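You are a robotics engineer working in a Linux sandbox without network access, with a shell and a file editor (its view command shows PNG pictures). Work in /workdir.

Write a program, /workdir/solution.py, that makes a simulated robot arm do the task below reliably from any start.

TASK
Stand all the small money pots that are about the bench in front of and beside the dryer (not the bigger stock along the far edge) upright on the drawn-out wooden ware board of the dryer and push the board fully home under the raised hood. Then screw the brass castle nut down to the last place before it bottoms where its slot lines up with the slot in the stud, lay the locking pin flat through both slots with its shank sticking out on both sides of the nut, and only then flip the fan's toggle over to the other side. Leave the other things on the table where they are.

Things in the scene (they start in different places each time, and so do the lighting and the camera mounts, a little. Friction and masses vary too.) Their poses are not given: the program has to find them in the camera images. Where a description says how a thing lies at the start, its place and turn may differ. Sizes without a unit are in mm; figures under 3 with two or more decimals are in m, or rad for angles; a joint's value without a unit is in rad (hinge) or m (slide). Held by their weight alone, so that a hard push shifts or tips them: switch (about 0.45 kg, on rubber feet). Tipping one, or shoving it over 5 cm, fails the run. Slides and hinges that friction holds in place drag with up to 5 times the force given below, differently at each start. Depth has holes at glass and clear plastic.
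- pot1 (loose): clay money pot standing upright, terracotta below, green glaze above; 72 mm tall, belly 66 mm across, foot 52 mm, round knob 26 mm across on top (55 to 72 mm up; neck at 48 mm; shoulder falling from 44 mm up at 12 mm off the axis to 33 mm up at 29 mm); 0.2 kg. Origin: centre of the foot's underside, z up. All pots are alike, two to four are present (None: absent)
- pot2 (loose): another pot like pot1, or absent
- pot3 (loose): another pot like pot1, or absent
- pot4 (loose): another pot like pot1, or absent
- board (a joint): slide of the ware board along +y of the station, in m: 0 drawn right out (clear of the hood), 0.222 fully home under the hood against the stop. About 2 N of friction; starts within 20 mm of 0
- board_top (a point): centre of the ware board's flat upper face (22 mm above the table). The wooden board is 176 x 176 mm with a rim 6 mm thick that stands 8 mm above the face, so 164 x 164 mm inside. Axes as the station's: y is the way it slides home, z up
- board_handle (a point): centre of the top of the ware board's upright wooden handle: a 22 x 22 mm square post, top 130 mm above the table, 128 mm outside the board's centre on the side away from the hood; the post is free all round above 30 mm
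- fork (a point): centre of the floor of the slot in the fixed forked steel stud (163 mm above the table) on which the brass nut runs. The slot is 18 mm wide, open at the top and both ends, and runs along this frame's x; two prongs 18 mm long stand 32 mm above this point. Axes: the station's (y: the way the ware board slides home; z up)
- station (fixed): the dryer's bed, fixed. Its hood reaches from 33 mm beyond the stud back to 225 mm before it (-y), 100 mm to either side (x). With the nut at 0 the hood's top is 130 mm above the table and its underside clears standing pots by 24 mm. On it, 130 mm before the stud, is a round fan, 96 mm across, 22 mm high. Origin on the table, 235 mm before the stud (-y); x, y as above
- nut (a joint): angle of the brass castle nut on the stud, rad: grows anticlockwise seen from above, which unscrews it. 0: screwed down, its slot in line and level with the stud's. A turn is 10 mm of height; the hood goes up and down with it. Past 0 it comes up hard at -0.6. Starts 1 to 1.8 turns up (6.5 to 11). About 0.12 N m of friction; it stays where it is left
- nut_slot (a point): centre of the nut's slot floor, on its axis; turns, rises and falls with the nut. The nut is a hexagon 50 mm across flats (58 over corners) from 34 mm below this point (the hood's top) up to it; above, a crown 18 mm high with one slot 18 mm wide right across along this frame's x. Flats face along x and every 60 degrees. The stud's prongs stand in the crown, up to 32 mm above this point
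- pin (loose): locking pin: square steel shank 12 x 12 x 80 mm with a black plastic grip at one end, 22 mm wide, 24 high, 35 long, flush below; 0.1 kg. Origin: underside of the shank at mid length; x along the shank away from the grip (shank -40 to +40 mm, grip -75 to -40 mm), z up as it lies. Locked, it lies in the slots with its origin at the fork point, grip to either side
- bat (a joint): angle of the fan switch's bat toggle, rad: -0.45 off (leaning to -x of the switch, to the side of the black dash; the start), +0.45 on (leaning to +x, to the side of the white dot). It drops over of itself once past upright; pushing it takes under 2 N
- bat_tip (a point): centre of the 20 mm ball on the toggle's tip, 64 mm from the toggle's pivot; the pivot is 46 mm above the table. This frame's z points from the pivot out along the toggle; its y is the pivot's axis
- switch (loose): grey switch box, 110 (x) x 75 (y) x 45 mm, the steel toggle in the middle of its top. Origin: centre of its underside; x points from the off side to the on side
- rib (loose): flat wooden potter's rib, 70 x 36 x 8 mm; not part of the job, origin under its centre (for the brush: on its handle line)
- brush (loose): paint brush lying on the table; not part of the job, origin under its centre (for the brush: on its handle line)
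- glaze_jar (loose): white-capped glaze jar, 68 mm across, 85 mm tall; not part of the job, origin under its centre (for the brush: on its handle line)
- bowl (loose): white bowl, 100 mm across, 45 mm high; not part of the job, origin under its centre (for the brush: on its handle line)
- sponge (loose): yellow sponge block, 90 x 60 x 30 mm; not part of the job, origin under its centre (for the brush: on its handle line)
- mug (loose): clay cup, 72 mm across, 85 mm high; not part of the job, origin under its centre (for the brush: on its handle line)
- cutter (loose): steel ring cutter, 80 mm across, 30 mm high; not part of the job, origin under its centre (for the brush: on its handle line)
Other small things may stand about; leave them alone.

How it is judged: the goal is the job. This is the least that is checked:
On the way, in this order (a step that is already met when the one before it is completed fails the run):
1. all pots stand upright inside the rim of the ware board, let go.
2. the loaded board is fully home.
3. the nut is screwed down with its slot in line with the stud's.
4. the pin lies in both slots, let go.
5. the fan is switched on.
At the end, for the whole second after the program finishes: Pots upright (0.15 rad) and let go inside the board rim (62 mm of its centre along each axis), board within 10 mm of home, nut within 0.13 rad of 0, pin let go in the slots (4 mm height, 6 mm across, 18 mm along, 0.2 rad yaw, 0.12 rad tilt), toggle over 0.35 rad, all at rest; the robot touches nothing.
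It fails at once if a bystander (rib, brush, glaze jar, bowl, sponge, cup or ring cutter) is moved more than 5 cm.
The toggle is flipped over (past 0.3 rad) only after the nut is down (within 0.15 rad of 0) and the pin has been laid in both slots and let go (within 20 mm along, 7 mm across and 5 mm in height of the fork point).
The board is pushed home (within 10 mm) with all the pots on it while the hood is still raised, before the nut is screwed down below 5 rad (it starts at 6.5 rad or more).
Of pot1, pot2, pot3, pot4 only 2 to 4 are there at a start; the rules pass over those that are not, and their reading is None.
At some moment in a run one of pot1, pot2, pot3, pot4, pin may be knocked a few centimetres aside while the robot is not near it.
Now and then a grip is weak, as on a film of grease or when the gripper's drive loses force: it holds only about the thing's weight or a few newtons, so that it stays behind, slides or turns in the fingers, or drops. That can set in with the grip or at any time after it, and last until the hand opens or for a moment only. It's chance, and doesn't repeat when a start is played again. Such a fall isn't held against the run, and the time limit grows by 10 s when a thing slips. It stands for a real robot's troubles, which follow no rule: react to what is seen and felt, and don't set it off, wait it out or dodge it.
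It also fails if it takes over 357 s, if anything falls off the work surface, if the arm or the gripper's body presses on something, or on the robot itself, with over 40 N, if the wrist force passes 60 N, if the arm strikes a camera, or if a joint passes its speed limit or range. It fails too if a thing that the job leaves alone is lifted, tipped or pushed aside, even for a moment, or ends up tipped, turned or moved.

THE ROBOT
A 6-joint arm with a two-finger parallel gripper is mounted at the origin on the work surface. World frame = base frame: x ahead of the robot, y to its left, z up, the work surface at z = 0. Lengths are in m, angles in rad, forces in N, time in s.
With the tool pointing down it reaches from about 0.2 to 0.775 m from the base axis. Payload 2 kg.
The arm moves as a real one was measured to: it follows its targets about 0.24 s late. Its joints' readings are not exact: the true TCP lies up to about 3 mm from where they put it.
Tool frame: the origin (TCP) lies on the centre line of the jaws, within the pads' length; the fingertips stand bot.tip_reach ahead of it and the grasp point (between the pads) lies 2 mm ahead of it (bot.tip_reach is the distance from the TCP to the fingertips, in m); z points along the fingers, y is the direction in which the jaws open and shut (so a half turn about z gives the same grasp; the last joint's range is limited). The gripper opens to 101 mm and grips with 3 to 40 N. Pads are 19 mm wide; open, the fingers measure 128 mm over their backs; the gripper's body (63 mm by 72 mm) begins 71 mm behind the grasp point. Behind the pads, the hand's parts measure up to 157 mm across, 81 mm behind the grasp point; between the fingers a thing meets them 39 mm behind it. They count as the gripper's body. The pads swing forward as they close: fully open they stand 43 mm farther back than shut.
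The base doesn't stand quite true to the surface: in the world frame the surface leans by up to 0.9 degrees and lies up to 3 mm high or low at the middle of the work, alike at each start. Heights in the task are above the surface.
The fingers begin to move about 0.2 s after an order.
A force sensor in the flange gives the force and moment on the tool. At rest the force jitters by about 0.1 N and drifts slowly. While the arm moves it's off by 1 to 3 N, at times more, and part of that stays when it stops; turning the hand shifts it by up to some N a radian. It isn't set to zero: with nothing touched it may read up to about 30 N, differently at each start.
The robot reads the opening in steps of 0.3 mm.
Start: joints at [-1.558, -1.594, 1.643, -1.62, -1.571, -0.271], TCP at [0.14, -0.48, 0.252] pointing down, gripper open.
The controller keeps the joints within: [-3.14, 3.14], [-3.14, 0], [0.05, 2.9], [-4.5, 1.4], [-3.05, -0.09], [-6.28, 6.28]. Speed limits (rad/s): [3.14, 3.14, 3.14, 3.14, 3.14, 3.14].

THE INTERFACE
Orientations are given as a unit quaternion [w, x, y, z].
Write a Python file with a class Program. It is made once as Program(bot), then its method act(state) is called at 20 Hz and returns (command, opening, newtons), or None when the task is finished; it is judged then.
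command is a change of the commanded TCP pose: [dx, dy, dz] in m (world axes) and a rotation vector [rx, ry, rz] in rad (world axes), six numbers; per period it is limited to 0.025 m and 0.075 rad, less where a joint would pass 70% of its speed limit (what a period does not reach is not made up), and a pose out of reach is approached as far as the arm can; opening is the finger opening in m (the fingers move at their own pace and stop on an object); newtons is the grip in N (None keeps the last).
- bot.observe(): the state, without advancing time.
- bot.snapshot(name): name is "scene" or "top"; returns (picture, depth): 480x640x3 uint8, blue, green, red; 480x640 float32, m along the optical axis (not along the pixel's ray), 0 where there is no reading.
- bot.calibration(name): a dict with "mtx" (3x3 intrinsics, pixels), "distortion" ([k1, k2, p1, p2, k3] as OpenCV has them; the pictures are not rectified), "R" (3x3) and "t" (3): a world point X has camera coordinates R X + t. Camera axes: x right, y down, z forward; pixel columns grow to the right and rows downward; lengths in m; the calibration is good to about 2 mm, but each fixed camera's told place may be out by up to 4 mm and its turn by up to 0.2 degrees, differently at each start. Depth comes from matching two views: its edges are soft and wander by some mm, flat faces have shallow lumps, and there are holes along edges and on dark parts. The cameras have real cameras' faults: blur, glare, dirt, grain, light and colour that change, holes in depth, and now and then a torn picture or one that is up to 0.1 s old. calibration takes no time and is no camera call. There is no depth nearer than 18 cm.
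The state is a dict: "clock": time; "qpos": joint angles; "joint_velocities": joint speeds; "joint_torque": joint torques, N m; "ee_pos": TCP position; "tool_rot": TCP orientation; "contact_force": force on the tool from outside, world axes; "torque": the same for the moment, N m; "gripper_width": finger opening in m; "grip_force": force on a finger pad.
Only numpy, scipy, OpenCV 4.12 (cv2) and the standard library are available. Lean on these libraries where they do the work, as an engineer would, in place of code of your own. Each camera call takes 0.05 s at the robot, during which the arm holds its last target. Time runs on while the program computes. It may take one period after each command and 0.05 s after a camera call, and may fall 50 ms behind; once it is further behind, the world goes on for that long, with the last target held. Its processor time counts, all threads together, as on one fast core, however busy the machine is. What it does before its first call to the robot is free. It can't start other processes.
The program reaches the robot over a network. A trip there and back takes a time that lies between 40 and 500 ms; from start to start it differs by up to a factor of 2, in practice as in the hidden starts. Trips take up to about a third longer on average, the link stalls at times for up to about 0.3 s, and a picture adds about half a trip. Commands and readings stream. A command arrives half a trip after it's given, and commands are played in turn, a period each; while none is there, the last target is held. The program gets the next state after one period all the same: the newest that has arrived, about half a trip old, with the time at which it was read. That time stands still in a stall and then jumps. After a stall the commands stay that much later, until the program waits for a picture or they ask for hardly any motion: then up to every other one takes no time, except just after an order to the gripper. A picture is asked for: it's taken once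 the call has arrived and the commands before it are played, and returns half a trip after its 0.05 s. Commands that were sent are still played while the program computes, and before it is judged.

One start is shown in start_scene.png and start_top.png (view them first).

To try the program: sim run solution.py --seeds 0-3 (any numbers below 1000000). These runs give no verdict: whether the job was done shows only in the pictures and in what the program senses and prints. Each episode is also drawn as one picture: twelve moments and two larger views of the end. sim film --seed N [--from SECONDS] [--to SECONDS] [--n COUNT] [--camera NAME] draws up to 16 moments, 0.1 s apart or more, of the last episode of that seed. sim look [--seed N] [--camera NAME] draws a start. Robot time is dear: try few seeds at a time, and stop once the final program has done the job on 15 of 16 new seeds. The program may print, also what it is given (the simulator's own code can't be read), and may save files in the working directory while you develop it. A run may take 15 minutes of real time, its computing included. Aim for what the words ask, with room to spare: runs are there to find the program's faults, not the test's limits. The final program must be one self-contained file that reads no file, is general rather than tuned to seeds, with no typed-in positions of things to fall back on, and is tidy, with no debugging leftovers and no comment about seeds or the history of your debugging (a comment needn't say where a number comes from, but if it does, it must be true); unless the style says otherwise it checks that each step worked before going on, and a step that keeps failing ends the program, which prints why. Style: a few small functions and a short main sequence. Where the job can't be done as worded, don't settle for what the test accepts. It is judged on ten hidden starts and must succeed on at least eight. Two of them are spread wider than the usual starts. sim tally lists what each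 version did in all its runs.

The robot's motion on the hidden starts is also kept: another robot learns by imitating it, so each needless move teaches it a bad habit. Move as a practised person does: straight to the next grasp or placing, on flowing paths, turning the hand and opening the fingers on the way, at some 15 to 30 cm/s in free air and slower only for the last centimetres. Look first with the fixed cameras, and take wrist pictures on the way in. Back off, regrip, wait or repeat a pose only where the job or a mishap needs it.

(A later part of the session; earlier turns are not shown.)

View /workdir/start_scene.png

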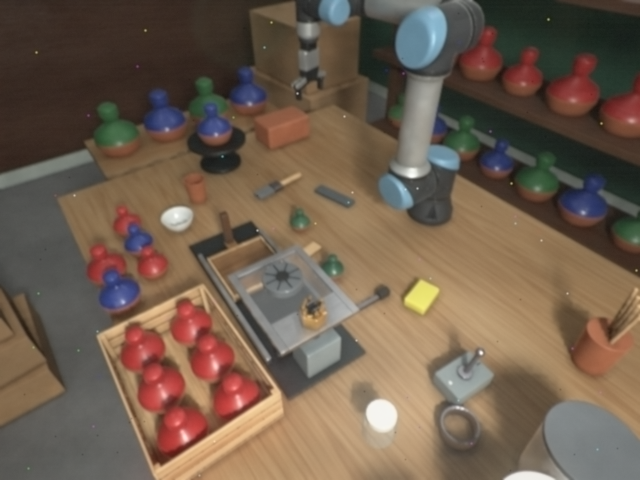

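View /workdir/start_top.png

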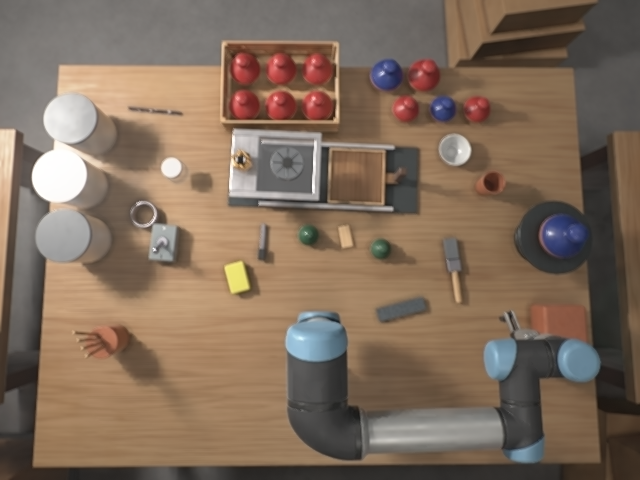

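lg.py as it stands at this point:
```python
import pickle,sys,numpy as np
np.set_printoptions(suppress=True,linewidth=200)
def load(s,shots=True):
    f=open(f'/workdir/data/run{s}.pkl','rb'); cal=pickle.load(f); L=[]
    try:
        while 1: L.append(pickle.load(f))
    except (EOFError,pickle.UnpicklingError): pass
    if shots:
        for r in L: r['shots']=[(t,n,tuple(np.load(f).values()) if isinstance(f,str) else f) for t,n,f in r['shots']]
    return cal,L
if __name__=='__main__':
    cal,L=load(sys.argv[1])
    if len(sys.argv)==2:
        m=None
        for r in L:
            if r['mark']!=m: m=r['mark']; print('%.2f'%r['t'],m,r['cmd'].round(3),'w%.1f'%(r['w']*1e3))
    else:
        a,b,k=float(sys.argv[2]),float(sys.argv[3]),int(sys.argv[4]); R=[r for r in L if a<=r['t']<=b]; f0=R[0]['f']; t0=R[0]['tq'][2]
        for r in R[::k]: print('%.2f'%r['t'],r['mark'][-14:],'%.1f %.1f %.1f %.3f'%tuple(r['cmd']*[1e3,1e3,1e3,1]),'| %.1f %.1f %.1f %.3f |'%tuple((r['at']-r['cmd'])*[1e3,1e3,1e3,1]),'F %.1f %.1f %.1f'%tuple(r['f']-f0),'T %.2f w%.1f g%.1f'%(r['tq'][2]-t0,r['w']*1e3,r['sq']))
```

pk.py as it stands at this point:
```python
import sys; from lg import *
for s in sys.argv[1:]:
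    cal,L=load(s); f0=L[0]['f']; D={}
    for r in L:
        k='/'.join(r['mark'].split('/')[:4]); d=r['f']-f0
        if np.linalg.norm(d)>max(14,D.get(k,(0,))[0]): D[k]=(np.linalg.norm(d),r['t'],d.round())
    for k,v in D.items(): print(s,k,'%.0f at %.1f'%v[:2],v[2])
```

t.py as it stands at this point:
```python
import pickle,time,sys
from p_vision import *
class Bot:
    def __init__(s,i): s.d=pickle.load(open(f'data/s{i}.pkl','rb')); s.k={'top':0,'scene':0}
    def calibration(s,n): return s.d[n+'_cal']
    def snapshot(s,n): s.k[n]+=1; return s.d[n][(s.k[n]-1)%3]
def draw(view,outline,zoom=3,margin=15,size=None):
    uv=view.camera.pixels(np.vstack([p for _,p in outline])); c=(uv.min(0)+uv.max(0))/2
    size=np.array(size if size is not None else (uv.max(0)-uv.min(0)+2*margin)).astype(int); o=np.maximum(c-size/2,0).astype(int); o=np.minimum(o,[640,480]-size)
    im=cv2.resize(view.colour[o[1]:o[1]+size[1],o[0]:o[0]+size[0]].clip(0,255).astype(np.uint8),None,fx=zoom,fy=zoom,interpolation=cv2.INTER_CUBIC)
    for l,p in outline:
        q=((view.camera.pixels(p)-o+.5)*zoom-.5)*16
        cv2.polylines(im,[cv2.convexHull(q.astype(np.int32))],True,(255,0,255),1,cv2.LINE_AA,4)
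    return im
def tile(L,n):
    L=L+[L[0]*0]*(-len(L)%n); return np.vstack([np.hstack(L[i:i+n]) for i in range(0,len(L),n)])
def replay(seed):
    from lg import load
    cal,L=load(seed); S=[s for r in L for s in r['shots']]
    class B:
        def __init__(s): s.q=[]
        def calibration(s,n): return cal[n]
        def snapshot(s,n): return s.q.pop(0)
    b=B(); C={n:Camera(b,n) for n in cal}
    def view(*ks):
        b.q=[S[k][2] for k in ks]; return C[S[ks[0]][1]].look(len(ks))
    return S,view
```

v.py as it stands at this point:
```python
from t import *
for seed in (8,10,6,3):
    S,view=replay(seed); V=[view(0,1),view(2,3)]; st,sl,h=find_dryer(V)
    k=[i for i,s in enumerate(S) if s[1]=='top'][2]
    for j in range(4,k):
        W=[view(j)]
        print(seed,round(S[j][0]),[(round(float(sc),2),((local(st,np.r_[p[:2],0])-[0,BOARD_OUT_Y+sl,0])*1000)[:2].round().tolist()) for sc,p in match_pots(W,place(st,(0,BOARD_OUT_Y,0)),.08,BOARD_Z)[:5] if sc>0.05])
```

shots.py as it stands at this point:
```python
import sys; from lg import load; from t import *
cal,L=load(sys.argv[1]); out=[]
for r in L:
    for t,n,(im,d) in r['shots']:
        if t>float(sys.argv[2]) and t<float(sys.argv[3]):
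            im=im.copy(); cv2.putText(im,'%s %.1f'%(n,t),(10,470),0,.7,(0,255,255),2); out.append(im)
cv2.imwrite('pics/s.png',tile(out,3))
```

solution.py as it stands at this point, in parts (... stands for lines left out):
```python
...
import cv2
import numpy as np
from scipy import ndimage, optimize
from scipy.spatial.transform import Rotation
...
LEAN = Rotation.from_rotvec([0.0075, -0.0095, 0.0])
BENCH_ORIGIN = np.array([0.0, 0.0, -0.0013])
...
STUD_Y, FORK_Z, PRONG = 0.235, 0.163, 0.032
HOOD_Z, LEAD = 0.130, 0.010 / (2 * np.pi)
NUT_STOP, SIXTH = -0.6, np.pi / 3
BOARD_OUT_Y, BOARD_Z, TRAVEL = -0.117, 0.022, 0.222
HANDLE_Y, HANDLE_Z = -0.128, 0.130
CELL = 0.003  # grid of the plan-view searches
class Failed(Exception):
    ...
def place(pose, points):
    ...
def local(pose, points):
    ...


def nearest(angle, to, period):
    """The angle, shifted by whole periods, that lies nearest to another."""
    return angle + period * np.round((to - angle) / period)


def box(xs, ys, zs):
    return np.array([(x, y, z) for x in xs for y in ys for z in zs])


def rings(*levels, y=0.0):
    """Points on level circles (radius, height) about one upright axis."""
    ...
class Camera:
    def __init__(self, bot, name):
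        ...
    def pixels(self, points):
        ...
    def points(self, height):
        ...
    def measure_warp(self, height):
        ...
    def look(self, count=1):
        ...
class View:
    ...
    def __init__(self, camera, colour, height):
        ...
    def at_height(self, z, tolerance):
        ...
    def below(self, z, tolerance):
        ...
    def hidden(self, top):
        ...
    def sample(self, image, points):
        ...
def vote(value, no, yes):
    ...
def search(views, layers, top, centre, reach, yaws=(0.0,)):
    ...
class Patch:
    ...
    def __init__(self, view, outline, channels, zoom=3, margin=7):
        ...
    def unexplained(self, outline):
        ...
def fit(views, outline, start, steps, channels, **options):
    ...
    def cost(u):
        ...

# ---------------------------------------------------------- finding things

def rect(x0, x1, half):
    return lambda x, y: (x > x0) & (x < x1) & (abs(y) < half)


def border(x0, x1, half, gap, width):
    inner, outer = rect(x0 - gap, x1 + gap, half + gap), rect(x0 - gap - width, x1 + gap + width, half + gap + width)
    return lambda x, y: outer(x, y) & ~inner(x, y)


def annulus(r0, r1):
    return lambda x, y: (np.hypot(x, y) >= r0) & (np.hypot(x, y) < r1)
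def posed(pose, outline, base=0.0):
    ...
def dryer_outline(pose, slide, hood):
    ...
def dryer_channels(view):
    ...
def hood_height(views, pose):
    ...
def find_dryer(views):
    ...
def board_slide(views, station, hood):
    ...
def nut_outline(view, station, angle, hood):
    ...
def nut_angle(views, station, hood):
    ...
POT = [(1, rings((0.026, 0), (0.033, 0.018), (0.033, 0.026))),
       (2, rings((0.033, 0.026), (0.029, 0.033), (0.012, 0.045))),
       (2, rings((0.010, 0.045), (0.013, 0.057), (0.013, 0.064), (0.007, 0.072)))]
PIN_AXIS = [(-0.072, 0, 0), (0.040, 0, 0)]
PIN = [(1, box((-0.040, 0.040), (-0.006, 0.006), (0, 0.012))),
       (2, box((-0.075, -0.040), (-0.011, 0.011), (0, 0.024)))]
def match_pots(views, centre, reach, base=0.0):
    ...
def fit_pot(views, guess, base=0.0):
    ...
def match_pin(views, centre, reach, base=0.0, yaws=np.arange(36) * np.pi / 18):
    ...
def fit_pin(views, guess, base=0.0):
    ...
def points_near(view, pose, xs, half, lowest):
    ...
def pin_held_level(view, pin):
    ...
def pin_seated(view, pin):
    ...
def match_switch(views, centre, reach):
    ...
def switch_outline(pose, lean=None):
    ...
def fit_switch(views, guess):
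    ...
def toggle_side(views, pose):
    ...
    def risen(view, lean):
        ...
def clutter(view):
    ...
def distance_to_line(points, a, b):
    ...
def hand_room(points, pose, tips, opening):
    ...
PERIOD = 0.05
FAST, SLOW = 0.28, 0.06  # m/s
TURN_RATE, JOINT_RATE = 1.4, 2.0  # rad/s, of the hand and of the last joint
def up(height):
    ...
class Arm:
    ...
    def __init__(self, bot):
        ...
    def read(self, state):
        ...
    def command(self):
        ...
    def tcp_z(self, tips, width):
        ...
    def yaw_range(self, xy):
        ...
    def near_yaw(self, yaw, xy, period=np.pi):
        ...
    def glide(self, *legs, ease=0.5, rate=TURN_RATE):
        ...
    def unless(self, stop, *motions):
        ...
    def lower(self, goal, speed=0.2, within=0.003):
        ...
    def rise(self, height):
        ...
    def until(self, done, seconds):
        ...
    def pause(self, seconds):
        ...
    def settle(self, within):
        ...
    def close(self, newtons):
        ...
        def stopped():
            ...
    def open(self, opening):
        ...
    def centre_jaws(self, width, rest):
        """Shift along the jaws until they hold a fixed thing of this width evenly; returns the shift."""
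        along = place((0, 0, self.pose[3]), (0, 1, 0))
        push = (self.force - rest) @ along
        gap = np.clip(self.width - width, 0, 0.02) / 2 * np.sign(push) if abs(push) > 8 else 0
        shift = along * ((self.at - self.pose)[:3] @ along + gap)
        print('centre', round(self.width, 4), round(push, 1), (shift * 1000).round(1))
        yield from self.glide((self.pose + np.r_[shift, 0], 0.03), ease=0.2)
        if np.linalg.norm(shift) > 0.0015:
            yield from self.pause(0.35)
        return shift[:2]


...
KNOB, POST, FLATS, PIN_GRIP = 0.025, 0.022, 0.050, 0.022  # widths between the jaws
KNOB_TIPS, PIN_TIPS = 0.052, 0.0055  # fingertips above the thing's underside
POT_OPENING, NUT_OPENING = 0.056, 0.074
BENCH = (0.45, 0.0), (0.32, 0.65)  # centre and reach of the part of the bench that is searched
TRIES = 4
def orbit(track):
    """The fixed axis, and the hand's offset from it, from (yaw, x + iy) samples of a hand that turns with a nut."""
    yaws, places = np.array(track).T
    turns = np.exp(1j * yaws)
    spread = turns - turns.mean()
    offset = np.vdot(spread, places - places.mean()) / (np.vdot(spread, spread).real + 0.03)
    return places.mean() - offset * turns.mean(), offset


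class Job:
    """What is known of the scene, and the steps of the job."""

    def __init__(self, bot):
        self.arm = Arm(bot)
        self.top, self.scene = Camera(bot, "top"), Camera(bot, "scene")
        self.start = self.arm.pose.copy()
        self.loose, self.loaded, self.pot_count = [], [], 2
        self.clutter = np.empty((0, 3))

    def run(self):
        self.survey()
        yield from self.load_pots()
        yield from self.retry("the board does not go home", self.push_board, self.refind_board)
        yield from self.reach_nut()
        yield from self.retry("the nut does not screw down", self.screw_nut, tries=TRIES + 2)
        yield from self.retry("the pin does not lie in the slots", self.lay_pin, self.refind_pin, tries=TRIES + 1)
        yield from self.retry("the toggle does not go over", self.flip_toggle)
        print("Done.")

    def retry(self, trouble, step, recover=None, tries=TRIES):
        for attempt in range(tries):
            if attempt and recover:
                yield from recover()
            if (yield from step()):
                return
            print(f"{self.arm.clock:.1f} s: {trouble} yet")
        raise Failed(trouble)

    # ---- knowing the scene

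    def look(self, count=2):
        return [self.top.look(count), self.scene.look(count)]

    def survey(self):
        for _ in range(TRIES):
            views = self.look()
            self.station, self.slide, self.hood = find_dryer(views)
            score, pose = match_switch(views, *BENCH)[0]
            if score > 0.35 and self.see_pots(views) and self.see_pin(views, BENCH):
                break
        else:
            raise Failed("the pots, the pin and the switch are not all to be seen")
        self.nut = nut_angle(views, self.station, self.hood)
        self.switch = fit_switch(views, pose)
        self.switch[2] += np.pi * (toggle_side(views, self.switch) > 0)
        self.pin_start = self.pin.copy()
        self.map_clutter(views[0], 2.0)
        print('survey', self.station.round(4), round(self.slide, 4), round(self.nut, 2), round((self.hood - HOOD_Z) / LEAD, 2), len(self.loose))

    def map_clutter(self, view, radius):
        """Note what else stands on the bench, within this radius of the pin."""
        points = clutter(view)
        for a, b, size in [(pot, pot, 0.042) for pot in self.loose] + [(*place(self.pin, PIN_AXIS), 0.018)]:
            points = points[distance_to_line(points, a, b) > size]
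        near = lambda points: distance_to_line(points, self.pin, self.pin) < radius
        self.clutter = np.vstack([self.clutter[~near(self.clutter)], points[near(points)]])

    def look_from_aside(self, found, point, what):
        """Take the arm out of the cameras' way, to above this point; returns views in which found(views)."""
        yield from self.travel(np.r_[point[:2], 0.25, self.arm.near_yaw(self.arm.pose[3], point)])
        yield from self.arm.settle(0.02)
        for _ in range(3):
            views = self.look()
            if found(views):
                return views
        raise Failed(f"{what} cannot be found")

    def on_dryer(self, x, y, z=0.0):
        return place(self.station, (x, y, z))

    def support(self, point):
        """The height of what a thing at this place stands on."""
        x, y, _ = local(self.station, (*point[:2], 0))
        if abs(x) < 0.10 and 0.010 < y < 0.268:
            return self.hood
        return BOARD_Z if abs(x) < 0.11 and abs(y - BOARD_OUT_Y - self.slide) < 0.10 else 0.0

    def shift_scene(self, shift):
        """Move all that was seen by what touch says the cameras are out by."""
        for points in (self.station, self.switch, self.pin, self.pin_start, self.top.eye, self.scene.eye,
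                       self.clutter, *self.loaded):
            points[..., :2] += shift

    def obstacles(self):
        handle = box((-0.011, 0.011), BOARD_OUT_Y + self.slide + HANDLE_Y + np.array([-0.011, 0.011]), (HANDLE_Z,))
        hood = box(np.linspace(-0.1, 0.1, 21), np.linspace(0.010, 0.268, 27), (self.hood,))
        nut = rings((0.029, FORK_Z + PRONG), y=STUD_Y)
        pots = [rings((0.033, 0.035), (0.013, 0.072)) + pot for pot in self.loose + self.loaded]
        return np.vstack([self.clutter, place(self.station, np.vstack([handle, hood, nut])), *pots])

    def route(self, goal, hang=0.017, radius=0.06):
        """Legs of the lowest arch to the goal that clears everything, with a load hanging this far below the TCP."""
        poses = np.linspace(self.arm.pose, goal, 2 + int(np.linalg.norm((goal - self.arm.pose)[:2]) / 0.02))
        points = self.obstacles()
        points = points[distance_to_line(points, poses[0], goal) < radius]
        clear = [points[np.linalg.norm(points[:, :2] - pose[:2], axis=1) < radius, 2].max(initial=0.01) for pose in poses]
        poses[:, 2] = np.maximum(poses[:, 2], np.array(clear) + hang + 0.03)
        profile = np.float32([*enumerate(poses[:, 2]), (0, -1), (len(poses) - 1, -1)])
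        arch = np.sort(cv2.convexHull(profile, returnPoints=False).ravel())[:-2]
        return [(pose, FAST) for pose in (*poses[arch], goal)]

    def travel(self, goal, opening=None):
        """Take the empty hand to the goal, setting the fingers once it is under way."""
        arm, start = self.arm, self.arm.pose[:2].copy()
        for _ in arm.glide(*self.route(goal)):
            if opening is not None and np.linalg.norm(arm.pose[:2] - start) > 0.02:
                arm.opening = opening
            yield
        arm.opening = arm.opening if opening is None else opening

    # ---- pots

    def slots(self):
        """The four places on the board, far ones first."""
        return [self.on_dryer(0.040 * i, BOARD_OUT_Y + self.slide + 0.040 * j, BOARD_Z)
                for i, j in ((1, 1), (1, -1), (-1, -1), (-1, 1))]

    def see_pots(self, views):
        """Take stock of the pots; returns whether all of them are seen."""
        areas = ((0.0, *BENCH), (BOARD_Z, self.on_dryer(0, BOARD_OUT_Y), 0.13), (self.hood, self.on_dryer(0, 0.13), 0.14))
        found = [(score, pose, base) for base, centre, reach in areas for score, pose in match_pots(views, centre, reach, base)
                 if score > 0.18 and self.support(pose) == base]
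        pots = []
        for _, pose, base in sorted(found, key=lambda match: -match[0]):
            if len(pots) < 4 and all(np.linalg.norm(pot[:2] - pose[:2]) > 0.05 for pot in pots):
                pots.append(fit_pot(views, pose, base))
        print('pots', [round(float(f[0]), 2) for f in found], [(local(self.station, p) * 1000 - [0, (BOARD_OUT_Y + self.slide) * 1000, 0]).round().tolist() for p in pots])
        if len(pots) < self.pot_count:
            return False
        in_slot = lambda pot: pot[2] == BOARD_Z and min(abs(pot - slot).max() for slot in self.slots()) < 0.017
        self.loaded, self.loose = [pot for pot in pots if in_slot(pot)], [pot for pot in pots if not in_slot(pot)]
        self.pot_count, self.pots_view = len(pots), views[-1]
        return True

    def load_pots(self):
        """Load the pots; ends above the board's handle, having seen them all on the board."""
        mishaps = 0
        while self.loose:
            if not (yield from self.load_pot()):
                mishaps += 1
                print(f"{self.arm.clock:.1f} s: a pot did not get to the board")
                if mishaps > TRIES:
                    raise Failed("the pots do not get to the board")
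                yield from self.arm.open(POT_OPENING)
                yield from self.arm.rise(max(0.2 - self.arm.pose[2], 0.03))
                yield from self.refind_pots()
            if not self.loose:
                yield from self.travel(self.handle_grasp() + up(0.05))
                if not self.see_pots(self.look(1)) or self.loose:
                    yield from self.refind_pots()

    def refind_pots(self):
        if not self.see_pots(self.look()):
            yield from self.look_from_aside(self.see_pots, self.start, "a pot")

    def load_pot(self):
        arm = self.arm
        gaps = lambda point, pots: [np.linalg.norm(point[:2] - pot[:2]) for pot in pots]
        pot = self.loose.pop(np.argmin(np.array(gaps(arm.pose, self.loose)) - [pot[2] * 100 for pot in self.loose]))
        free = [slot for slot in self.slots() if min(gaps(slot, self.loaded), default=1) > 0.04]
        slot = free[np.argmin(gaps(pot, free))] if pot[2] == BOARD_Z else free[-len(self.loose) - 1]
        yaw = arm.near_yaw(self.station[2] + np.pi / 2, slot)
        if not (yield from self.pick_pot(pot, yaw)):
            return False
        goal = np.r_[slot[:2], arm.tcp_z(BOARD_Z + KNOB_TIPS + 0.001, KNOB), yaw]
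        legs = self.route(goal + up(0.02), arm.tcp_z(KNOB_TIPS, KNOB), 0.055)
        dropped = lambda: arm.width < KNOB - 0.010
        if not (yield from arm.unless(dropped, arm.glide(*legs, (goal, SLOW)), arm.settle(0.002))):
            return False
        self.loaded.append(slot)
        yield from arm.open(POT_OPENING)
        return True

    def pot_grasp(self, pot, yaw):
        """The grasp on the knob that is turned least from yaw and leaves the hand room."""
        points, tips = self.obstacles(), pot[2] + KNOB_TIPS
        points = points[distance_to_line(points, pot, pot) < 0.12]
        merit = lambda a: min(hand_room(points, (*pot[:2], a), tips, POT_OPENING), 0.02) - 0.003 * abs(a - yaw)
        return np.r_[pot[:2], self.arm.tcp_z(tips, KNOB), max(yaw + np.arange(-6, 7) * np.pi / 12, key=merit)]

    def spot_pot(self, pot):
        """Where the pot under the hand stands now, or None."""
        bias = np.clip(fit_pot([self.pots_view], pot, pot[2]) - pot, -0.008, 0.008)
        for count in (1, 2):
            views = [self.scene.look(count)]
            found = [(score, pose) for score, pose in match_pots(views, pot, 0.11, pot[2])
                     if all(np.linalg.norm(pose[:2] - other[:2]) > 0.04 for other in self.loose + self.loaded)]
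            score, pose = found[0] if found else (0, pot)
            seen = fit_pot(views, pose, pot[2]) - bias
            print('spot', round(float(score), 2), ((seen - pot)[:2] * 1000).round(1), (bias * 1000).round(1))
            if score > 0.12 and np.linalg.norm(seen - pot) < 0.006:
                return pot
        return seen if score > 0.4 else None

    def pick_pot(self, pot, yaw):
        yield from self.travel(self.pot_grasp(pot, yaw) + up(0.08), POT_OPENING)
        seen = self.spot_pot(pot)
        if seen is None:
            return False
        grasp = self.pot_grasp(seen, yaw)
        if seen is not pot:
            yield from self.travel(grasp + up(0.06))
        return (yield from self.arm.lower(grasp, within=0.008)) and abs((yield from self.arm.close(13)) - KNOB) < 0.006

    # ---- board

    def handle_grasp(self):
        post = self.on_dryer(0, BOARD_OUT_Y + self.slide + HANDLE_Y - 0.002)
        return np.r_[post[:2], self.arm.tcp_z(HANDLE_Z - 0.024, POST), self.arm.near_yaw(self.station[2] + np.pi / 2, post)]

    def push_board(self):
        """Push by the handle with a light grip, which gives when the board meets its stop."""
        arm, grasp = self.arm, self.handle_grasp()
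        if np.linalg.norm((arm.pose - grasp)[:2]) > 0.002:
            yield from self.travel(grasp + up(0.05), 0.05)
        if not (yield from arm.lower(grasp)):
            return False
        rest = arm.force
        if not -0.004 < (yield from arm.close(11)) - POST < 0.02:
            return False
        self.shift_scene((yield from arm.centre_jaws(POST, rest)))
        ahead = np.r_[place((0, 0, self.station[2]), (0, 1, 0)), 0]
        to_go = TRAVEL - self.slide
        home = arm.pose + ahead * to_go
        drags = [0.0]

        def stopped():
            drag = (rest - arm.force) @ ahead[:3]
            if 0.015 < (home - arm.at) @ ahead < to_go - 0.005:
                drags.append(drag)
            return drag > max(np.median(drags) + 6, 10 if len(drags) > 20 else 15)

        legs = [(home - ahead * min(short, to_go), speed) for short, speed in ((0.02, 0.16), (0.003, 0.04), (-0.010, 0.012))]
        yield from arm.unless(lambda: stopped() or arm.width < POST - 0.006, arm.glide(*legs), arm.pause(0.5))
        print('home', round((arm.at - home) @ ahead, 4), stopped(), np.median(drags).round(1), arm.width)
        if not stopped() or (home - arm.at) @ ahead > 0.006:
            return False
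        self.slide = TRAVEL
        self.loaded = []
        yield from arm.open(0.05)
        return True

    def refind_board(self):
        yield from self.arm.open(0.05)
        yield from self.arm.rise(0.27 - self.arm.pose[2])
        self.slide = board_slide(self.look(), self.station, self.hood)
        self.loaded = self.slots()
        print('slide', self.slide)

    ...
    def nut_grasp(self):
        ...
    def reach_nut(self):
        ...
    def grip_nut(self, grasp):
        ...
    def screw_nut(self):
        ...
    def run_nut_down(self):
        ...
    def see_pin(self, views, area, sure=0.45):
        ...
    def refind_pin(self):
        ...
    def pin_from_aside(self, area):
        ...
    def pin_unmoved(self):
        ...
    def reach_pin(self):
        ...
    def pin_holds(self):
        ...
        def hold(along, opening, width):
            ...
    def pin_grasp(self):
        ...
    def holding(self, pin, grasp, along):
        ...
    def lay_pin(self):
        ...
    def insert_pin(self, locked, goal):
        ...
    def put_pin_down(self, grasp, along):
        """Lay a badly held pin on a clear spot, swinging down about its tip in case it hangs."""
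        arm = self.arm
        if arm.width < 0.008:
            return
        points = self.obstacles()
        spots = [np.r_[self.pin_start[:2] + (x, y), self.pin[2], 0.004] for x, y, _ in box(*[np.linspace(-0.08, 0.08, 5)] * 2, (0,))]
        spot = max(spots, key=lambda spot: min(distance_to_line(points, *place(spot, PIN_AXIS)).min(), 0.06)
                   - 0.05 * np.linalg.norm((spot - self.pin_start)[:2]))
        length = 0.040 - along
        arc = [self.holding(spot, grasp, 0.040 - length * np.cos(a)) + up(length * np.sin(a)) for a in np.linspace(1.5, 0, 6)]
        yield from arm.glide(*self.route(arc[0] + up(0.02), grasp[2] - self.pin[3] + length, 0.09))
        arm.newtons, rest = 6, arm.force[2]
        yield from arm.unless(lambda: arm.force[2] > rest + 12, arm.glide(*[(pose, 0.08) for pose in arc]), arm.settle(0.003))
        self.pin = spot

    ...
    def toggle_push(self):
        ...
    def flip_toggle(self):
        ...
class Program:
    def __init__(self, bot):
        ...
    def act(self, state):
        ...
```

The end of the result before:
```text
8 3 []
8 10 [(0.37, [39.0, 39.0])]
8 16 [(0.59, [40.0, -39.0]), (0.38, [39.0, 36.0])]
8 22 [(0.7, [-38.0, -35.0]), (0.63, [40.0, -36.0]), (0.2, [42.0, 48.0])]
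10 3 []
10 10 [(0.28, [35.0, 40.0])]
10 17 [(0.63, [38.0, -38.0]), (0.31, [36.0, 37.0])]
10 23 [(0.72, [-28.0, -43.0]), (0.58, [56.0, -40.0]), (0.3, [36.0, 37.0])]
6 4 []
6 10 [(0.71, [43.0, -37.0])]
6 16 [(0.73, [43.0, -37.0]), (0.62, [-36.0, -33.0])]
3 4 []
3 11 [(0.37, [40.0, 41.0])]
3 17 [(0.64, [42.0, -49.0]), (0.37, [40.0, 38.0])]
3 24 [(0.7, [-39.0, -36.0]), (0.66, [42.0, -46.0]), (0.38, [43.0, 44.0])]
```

```bash
cd /workdir; python3 - <<'E'
s=open('p_job.py').read()
def rep(a,b):
    global s
    assert a in s,a
    s=s.replace(a,b)
def between(a,b,new):
    global s
    i=s.index(a); j=s.index(b,i); s=s[:i]+new+s[j:]
between("    def slots","    def see_pots",'''    def free_slots(self):
        """The places on the board that loaded pots leave free, far ones first."""
        slots = [self.on_dryer(0.040 * i, BOARD_OUT_Y + self.slide + 0.040 * j, BOARD_Z)
                 for i, j in ((1, 1), (1, -1), (-1, -1), (-1, 1))]
        return [slot for slot in slots if all(gap(slot, pot) > 0.069 for pot in self.loaded)]

''')
between("        in_slot = lambda","        self.pot_count, self.pots_view",'''        on_board = lambda pot: abs(local(self.station, pot)[:2] - (0, BOARD_OUT_Y + self.slide))
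        self.loose, self.loaded = [], []
        for pot in pots:
            (self.loaded if pot[2] == BOARD_Z and on_board(pot).max() < 0.052 else self.loose).append(pot)
        self.loaded.sort(key=lambda pot: np.linalg.norm(on_board(pot) - 0.040))
        while len(self.free_slots()) < len(self.loose):
            self.loose.append(self.loaded.pop())
''')
rep("all(np.linalg.norm(pot[:2] - pose[:2]) > 0.05 for pot in pots)","all(gap(pot, pose) > 0.05 for pot in pots)")
between("    def load_pot(self)","    def pot_grasp",'''    def load_pot(self):
        """Move one pot to a free slot: one that is astray on the board first, else the nearest."""
        arm = self.arm
        self.loose.sort(key=lambda pot: (pot[2] == BOARD_Z, -gap(pot, arm.pose)))
        free, pot = self.free_slots(), self.loose.pop()
        slot = min(free, key=lambda slot: gap(slot, pot)) if pot[2] == BOARD_Z else free[-len(self.loose) - 1]
        yaw = arm.near_yaw(self.station[2] + np.pi / 2, slot)
        if not (yield from self.pick_pot(pot, slot, yaw)):
            return False
        goal = np.r_[slot[:2], arm.tcp_z(BOARD_Z + KNOB_TIPS + 0.001, KNOB), yaw]
        legs = self.route(goal + up(0.02), arm.tcp_z(KNOB_TIPS, KNOB), 0.055)
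        dropped = lambda: arm.width < KNOB - 0.010
        if not (yield from arm.unless(dropped, arm.glide(*legs, (goal, SLOW)), arm.settle(0.002))):
            return False
        self.loaded.append(slot)
        yield from arm.open(POT_OPENING)
        return True

''')
between("    def spot_pot","    # ---- board",'''    def spot_pot(self, view, pot):
        """Where the pot stands now, or None. The view in which it was found shows the camera's bias there."""
        found = [(score, pose) for score, pose in match_pots([view], pot, 0.11, pot[2])
                 if score > 0.12 and all(gap(pose, other) > 0.04 for other in self.loose + self.loaded)]
        if not found:
            return None
        score, pose = found[0]
        seen = fit_pot([view], pose, pot[2]) - np.clip(fit_pot([self.pots_view], pot, pot[2]) - pot, -0.008, 0.008)
        print('spot', round(float(score), 2), ((seen - pot)[:2] * 1000).round(1))
        return pot if gap(seen, pot) < 0.006 else seen if score > 0.4 else None

    def pick_pot(self, pot, slot, yaw):
        """Grip the pot by its knob, after checking that neither it nor a pot near its slot has been knocked."""
        yield from self.travel(self.pot_grasp(pot, yaw) + up(0.08), POT_OPENING)
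        view = self.scene.look()
        seen = self.spot_pot(view, pot)
        if seen is None or any(score > 0.15 and gap(pose, slot) < 0.062 and gap(pose, seen) > 0.03
                               for score, pose in match_pots([view], slot, 0.09, BOARD_Z)):
            return False
        grasp = self.pot_grasp(seen, yaw)
        if seen is not pot:
            yield from self.travel(grasp + up(0.06))
        return (yield from self.arm.lower(grasp, within=0.008)) and abs((yield from self.arm.close(13)) - KNOB) < 0.006

''')
rep("        self.loaded = self.slots()\n","")
rep('''        home = arm.pose + ahead * to_go
''','''        home = arm.pose + ahead * to_go
        self.loaded = []
''')
rep('''        self.slide = TRAVEL
        self.loaded = []
''','''        self.slide = TRAVEL
''')
rep("np.linalg.norm((goal - self.arm.pose)[:2])","gap(goal, self.arm.pose)")
rep("np.linalg.norm(arm.pose[:2] - start)","gap(arm.pose, start)")
rep("np.linalg.norm((arm.pose - grasp)[:2])","gap(arm.pose, grasp)")
rep("np.linalg.norm((spot - self.pin_start)[:2])","gap(spot, self.pin_start)")
open('p_job.py','w').write(s)
s=open('p_vision.py').read()
rep("def box(xs",'''def gap(a, b):
    """The distance in plan between two points."""
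    return np.hypot(a[0] - b[0], a[1] - b[1])


def box(xs''')
rep("def border(x0, x1, half, gap, width):\n    inner, outer = rect(x0 - gap, x1 + gap, half + gap), rect(x0 - gap - width, x1 + gap + width, half + gap + width)","def border(x0, x1, half, margin, width):\n    inner, outer = (rect(x0 - d, x1 + d, half + d) for d in (margin, margin + width))")
open('p_vision.py','w').write(s)
s=open('p_arm.py').read()
rep("gap = np.clip(self.width","play = np.clip(self.width"); rep("along + gap)","along + play)")
open('p_arm.py','w').write(s)
E
cat > p_inject.py <<'E'

_D = Program
class Program(_D):
    # FAULTS: (mark, occurrence, ticks into it, opening, duration in ticks)
    cnt = {}; last = None; k = 0; left = 0
    def act(s, st):
        r = _D.act(s, st)
        if r is None: return r
        g = s.steps; names = []
        while g is not None and getattr(g, 'gi_frame', None): names.append(g.gi_code.co_name); g = g.gi_yieldfrom
        m = '/'.join(names)
        if m != s.last: s.last = m; s.k = 0; s.cnt[m] = s.cnt.get(m, 0) + 1
        s.k += 1
        for mark, occ, tick, op, dur in FAULTS:
            if m.endswith(mark) and s.cnt[m] == occ and s.k == tick: s.left = dur; s.op = op; print('INJECT', mark, st['clock'])
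        if s.left > 0:
            s.left -= 1
            return r[0], s.op, r[2]
        return r
E
cat > inj.sh <<'E'
cd /workdir; cat p_vision.py p_arm.py p_job.py p_prog.py > solution.py; (cat solution.py p_debug.py p_inject.py; echo "FAULTS=$2") > dev.py
sim run dev.py --seeds $1 | grep -v '^1 run'; mv data/r_*.pkl data/runi$1.pkl
E
bash inj.sh 7 "[('load_pot/unless',1,2,.034,10),('load_pot/unless',3,42,.034,5),('push_board/unless',1,14,.032,7),('run_nut_down',1,50,.064,8),('insert_pin/unless',1,31,.03,5)]"
bash inj.sh 11 "[('load_pot/unless',2,30,.034,5),('screw_nut/glide',1,3,.062,8),('insert_pin/lower/unless',1,8,.03,5)]"
```

```text
seed 7: ran (63.6 s, 2.66 s of it while the program computed)
  peaks (forces smoothed over 0.04 s; joint_speed as a share of its limit): {'wrist_N': 47.86, 'joint_speed': 0.43}
  printed:
    pots [0.72, 0.72, 0.7, 0.68] [[-207.0, -35.0, 0.0], [-180.0, -125.0, 0.0], [-220.0, 187.0, 0.0], [-140.0, -320.0, 0.0]]
    see pin [(0.83, [0.411, 0.18, 5.934], 0.0), (0.45, [0.198, -0.18, 1.396], 0.0)]
    survey [ 0.6289 -0.0078 -0.0529] 0.0085 10.39 10.39 4
    spot 0.6 [1.1 0.4]
    INJECT load_pot/unless 5.9167
    7.0 s: a pot did not get to the board
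    pots [0.74, 0.72, 0.72, 0.29] [[-180.0, -125.0, 0.0], [-208.0, -35.0, 0.0], [-220.0, 187.0, 0.0], [-144.0, -324.0, 0.0]]
    spot 0.68 [ 0.3 -0.2]
    spot 0.66 [-0.1 -0.2]
    INJECT load_pot/unless 20.7083
    spot 0.56 [1.1 0.5]
    spot 0.71 [-0.2  0.2]
    pots [0.54, 0.54, 0.49, 0.33] [[50.0, -65.0, 22.0], [-31.0, -14.0, 22.0]]
    pots [0.59, 0.54, 0.52, 0.48] [[51.0, -64.0, 22.0], [-30.0, -14.0, 22.0]]
    pots [0.68, 0.58, 0.55, 0.54] [[51.0, -61.0, 22.0], [-45.0, -50.0, 22.0], [9.0, -15.0, 22.0], [-32.0, -14.0, 22.0]]
    spot 0.43 [1.3 3.2]
    45.3 s: a pot did not get to the board
    pots [0.31, 0.29, 0.26, 0.21] [[-46.0, 8.0, 22.0], [49.0, -66.0, 22.0], [-43.0, -52.0, 22.0], [4.0, -20.0, 22.0]]
    spot 0.57 [ 0.3 -0.5]
    49.0 s: a pot did not get to the board
    pots [0.56, 0.53, 0.4, 0.29] [[-45.0, -49.0, 22.0], [-32.0, -13.0, 22.0], [50.0, -67.0, 22.0]]
    pots [0.67, 0.57, 0.53, 0.53] [[51.0, -61.0, 22.0], [-45.0, -50.0, 22.0], [-31.0, -17.0, 22.0]]
    pots [0.67, 0.58, 0.55, 0.52] [[52.0, -61.0, 22.0], [-46.0, -50.0, 22.0], [9.0, -14.0, 22.0], [-37.0, -6.0, 22.0]]
    spot 0.44 [-28.4 -14.3]
    58.5 s: a pot did not get to the board
    pots [0.31, 0.29, 0.25, 0.21] [[-46.0, 7.0, 22.0], [50.0, -67.0, 22.0], [-42.0, -52.0, 22.0], [4.0, -21.0, 22.0]]
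    spot 0.57 [-0.2 -0.3]
    61.9 s: a pot did not get to the board
    Stopped: the pots do not get to the board
seed 7 drawn, picture: /workdir/pics/film_30_7.png
seed 11: stopped at 14.12 s: the force at the wrist passed 60 N (14.12 s, 0.95 s of it while the program computed)
  peaks (forces smoothed over 0.04 s; joint_speed as a share of its limit): {'wrist_N': 62.13, 'joint_speed': 0.28}
  printed:
    pots [0.69, 0.6, 0.59] [[-198.0, -192.0, 0.0], [-202.0, 183.0, 0.0], [-48.0, -259.0, 0.0]]
    see pin [(0.69, [0.432, 0.165, 0.0], 0.0)]
    survey [ 6.158e-01 -2.000e-04 -9.190e-02] 0.0068 10.86 10.6 3
    spot 0.61 [0. 0.]
    spot 0.47 [ 0.1 -0.6]
    INJECT load_pot/unless 13.3417
seed 11 drawn, picture: /workdir/pics/film_31_11.png
```

```bash
cd /workdir; python3 lg.py i11 13 14.2 2;python3 lg.py i7 20.3 22.3 3; python3 pk.py i7; cat > v.py <<'E'
from t import *
S,view=replay('i7'); V=[view(0,1),view(2,3)]; st,sl,h=find_dryer(V)
o=[]; last=None
for j,s in enumerate(S):
    if s[0]>21 and (s[0],s[1])!=last:
        last=(s[0],s[1]); im=draw(view(j),[(0,place(st,[(0,BOARD_OUT_Y+sl,.05)]))],3,size=(100,100)); cv2.putText(im,'%.0f'%s[0],(5,20),0,.7,(0,255,255),2); o.append(im)
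cv2.imwrite('pics/s.png',tile(o[:18],6))
E
python3 v.py
```

View /workdir/pics/s.png

```text
13.04 oad_pot/unless 556.0 -193.9 219.2 -1.663 | -11.0 -92.3 -12.1 -0.000 | F 0.0 0.0 0.0 T 0.00 w25.0 g11.9
13.11 oad_pot/unless 558.4 -175.4 203.5 -1.663 | -11.5 -96.2 10.9 -0.000 | F -1.7 0.2 0.9 T -0.00 w25.0 g11.9
13.24 oad_pot/unless 560.2 -161.5 180.8 -1.663 | -9.1 -77.8 40.6 -0.000 | F -2.0 2.0 1.4 T -0.00 w25.0 g11.9
13.34 oad_pot/unless 561.5 -151.8 155.4 -1.663 | -7.7 -65.5 65.6 0.000 | F -0.0 3.1 -0.9 T -0.00 w25.0 g11.9
13.43 oad_pot/unless 562.1 -147.1 131.2 -1.663 | -6.4 -54.7 86.1 0.000 | F 0.8 1.9 -0.3 T 0.00 w25.0 g11.9
13.54 oad_pot/unless 562.2 -146.1 113.0 -1.663 | -4.1 -38.5 92.3 0.000 | F -0.6 1.4 0.7 T -0.01 w25.0 g11.9
13.64 oad_pot/unless 562.2 -146.1 102.4 -1.663 | -2.2 -24.6 85.0 0.000 | F -0.6 1.8 -0.5 T 0.01 w25.0 g11.9
13.73 oad_pot/unless 562.2 -146.1 96.2 -1.663 | -0.8 -14.7 71.4 0.000 | F -0.6 3.1 1.5 T 0.00 w26.3 g0.1
13.84 oad_pot/unless 562.2 -146.1 92.0 -1.663 | 0.1 -7.1 52.0 0.000 | F 0.0 1.9 1.3 T -0.00 w34.1 g0.0
13.93 oad_pot/unless 562.2 -146.1 90.1 -1.663 | 0.3 -3.6 36.7 0.000 | F -0.6 2.6 1.2 T -0.00 w34.1 g0.0
14.04 oad_pot/unless 562.2 -146.1 89.8 -1.663 | 0.2 -1.5 22.1 0.000 | F -0.2 2.9 1.7 T 0.00 w25.7 g0.0
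20.30 oad_pot/unless 661.0 -158.2 93.3 -1.624 | -14.0 0.5 40.6 0.000 | F 0.0 0.0 0.0 T 0.00 w25.0 g11.9
20.46 oad_pot/unless 661.0 -158.2 90.0 -1.624 | -4.1 0.2 24.6 0.000 | F -0.2 -0.4 -2.3 T -0.01 w25.0 g11.9
20.60 oad_pot/unless 661.0 -158.2 89.8 -1.624 | -1.4 0.1 12.3 0.000 | F 0.7 -0.6 -1.4 T 0.00 w25.0 g11.9
20.76 oad_pot/unless 661.0 -158.2 89.8 -1.624 | -0.5 0.1 4.3 -0.000 | F 0.1 -0.6 -1.5 T -0.00 w25.0 g11.9
20.90 pot/open/until 661.0 -158.2 89.8 -1.624 | -0.2 0.1 1.3 -0.000 | F 0.1 0.3 -1.4 T -0.00 w25.0 g11.9
21.06 pot/open/until 661.0 -158.2 89.8 -1.624 | -0.1 0.1 0.2 -0.000 | F -0.0 -0.2 -0.9 T 0.00 w25.7 g4.5
21.21 ick_pot/travel 661.0 -158.2 94.3 -1.624 | -0.0 0.0 -4.5 -0.000 | F -0.2 -0.2 0.5 T -0.01 w34.1 g0.0
21.36 ick_pot/travel 659.8 -159.7 118.4 -1.624 | 1.1 1.5 -28.6 -0.000 | F -0.2 -0.3 0.5 T -0.01 w40.1 g0.0
21.50 ick_pot/travel 651.1 -171.8 151.8 -1.624 | 9.7 13.6 -60.5 -0.000 | F -0.3 -0.2 -0.0 T -0.00 w55.7 g0.0
21.65 ick_pot/travel 632.3 -197.7 172.1 -1.624 | 28.1 39.0 -69.3 0.000 | F 0.7 0.2 -1.9 T -0.00 w56.0 g0.0
21.79 ick_pot/travel 608.7 -230.2 176.9 -1.624 | 48.6 66.5 -51.1 0.000 | F 1.3 -0.5 -1.2 T -0.01 w56.0 g0.0
21.93 ick_pot/travel 584.1 -264.1 176.8 -1.624 | 63.4 86.1 -26.2 0.000 | F 0.0 1.4 -0.5 T 0.01 w56.0 g0.0
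22.11 ick_pot/travel 559.6 -298.0 173.9 -1.624 | 66.6 90.1 -4.9 0.000 | F 1.2 -0.4 1.3 T -0.00 w56.0 g0.0
22.23 ick_pot/travel 535.2 -331.5 167.7 -1.624 | 72.3 97.7 6.4 0.000 | F -0.5 1.2 1.3 T 0.00 w56.0 g0.0
i7 load_pots/load_pot/pick_pot/close 15 at 31.8 [-4. -0. 15.]
i7 load_pots/load_pot/unless 48 at 34.8 [-26.  28.  28.]
i7 load_pots/load_pot/open/until 47 at 35.9 [-26.  28.  28.]
```

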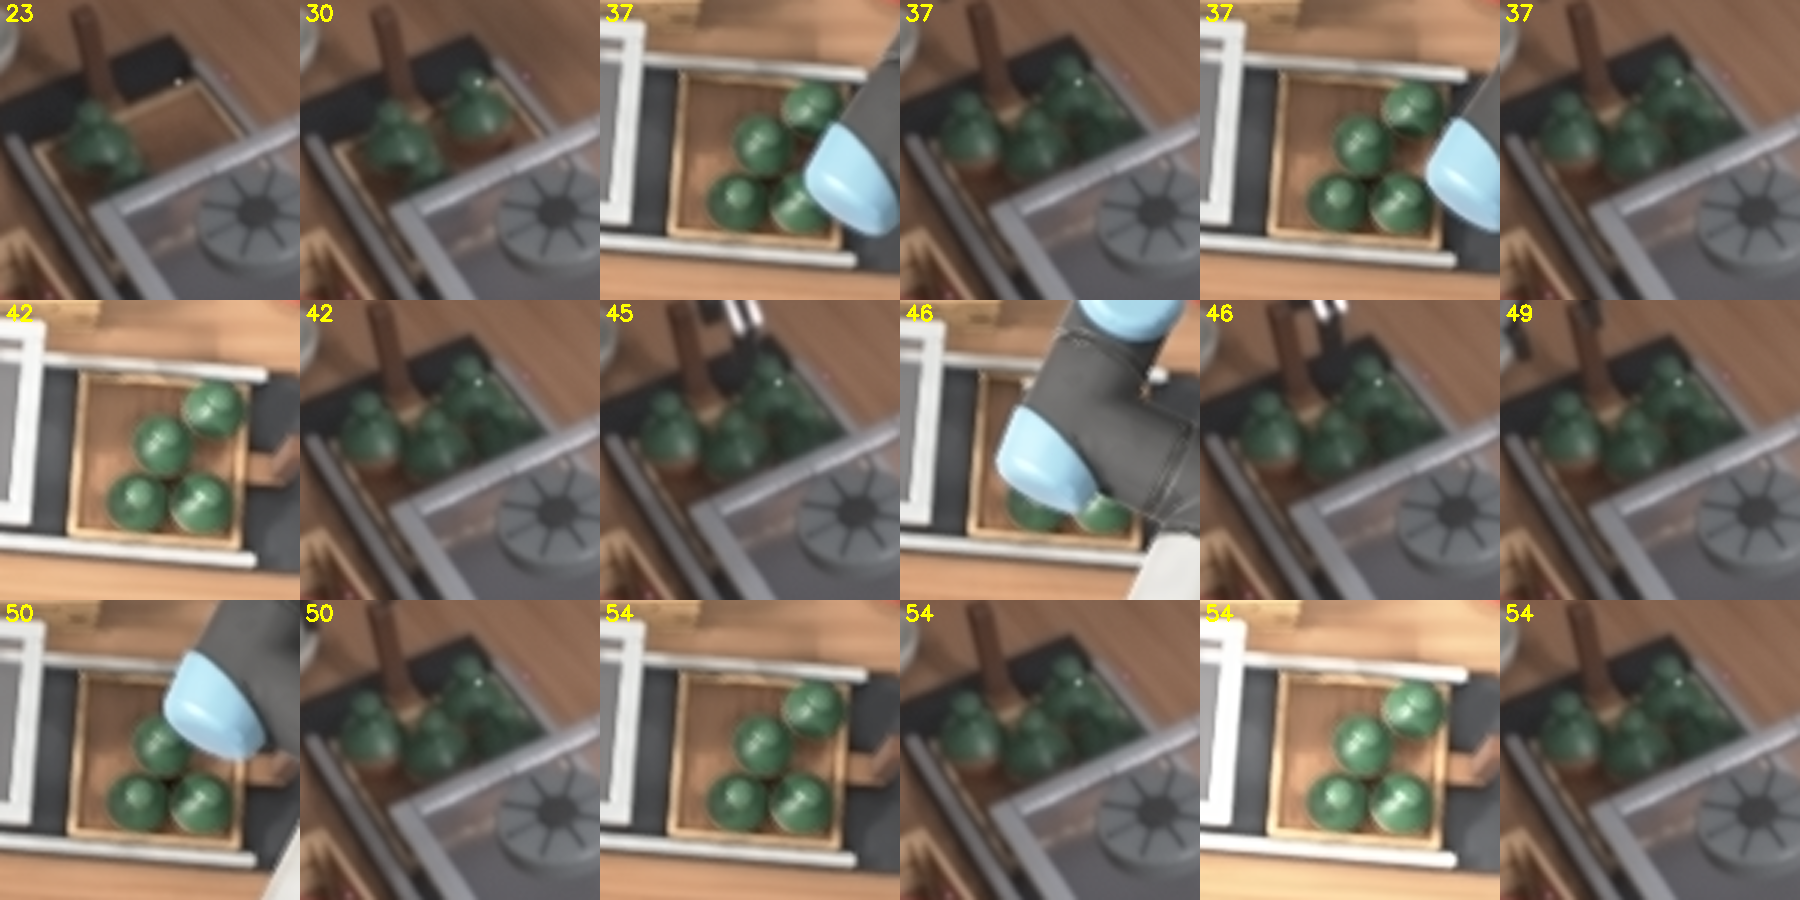

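```bash
cd /workdir; python3 lg.py i7 33.2 36.2 3; sim film --seed 7 --from 32.5 --to 35.5 --n 6 --camera scene
cat > v.py <<'E'
from t import *
S,view=replay('i7'); V=[view(0,1),view(2,3)]; st,sl,h=find_dryer(V)
for j,s in enumerate(S):
    if 12<s[0]<32:
        print(round(s[0]),s[1],[(round(float(sc),2),((local(st,np.r_[p[:2],0])-[0,BOARD_OUT_Y+sl,0])*1000)[:2].round().tolist()) for sc,p in match_pots([view(j)],place(st,(0,BOARD_OUT_Y,0)),.08,BOARD_Z)[:5] if sc>0.0])
E
python3 v.py
```

```text
33.22 oad_pot/unless 560.2 -51.3 223.6 -1.624 | -71.7 66.3 3.8 0.000 | F 0.0 0.0 0.0 T 0.00 w25.0 g11.9
33.37 oad_pot/unless 574.0 -63.8 188.4 -1.624 | -59.4 55.1 49.7 0.000 | F 2.0 -1.0 -0.9 T -0.01 w25.0 g11.9
33.52 oad_pot/unless 582.8 -71.8 149.2 -1.624 | -41.1 38.4 84.0 -0.000 | F 1.9 -0.8 0.2 T -0.01 w25.0 g11.9
33.67 oad_pot/unless 585.2 -74.0 116.6 -1.624 | -24.0 22.6 94.4 -0.000 | F 0.4 -0.3 -0.1 T -0.01 w25.0 g11.9
33.82 oad_pot/unless 585.3 -74.1 100.5 -1.624 | -11.0 10.7 79.3 -0.000 | F 0.2 -1.1 1.1 T -0.02 w25.0 g11.9
33.98 oad_pot/unless 585.3 -74.1 92.9 -1.624 | -3.2 3.4 50.0 -0.000 | F -0.2 0.4 -1.7 T -0.00 w25.0 g11.9
34.12 oad_pot/unless 585.3 -74.1 90.0 -1.624 | -0.5 1.3 28.1 0.000 | F -4.5 5.4 21.5 T 0.04 w25.0 g18.5
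34.27 oad_pot/unless 585.3 -74.1 89.8 -1.624 | 0.2 1.0 13.3 0.001 | F -4.1 8.1 15.8 T 0.15 w25.4 g19.4
34.42 oad_pot/unless 585.3 -74.1 89.8 -1.624 | -0.9 2.5 4.9 0.001 | F -19.5 22.3 25.3 T 0.02 w25.7 g19.0
34.58 oad_pot/unless 585.3 -74.1 89.8 -1.624 | -1.3 3.3 1.7 0.002 | F -24.0 26.9 28.8 T 0.02 w26.0 g20.8
34.73 oad_pot/unless 585.3 -74.1 89.8 -1.624 | -1.4 3.6 0.7 0.002 | F -25.0 28.9 29.3 T 0.05 w26.0 g21.6
34.88 oad_pot/unless 585.3 -74.1 89.8 -1.624 | -1.4 3.7 0.4 0.002 | F -24.6 29.0 29.0 T 0.07 w26.0 g21.6
35.00 oad_pot/unless 585.3 -74.1 89.8 -1.624 | -1.4 3.8 0.3 0.002 | F -24.5 29.0 28.9 T 0.06 w26.0 g21.7
35.17 oad_pot/unless 585.3 -74.1 89.8 -1.624 | -1.4 3.8 0.3 0.002 | F -24.7 29.0 29.0 T 0.07 w26.0 g21.7
35.30 oad_pot/unless 585.3 -74.1 89.8 -1.624 | -1.4 3.8 0.3 0.002 | F -24.8 28.9 28.9 T 0.08 w26.0 g21.7
35.48 oad_pot/unless 585.3 -74.1 89.8 -1.624 | -1.4 3.8 0.3 0.002 | F -24.7 28.9 29.2 T 0.07 w26.0 g21.7
35.62 oad_pot/unless 585.3 -74.1 89.8 -1.624 | -1.4 3.8 0.3 0.002 | F -24.8 29.0 29.2 T 0.07 w26.0 g21.7
35.77 pot/open/until 585.3 -74.1 89.8 -1.624 | -1.4 3.8 0.3 0.002 | F -24.9 28.7 29.3 T 0.07 w26.0 g21.7
35.92 pot/open/until 585.3 -74.1 89.8 -1.624 | -1.4 3.8 0.3 0.002 | F -24.8 28.9 29.1 T 0.07 w26.0 g21.7
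36.05 pot/open/until 585.3 -74.1 89.8 -1.624 | -1.4 3.8 0.3 0.002 | F -24.8 29.0 29.2 T 0.07 w26.0 g21.7
picture: /workdir/pics/part_0_7.png
17 scene [(0.17, [37.0, 39.0])]
23 scene [(0.62, [38.0, -37.0]), (0.2, [37.0, 36.0])]
30 scene [(0.64, [-44.0, -35.0]), (0.6, [35.0, -40.0]), (0.23, [37.0, 39.0])]
```

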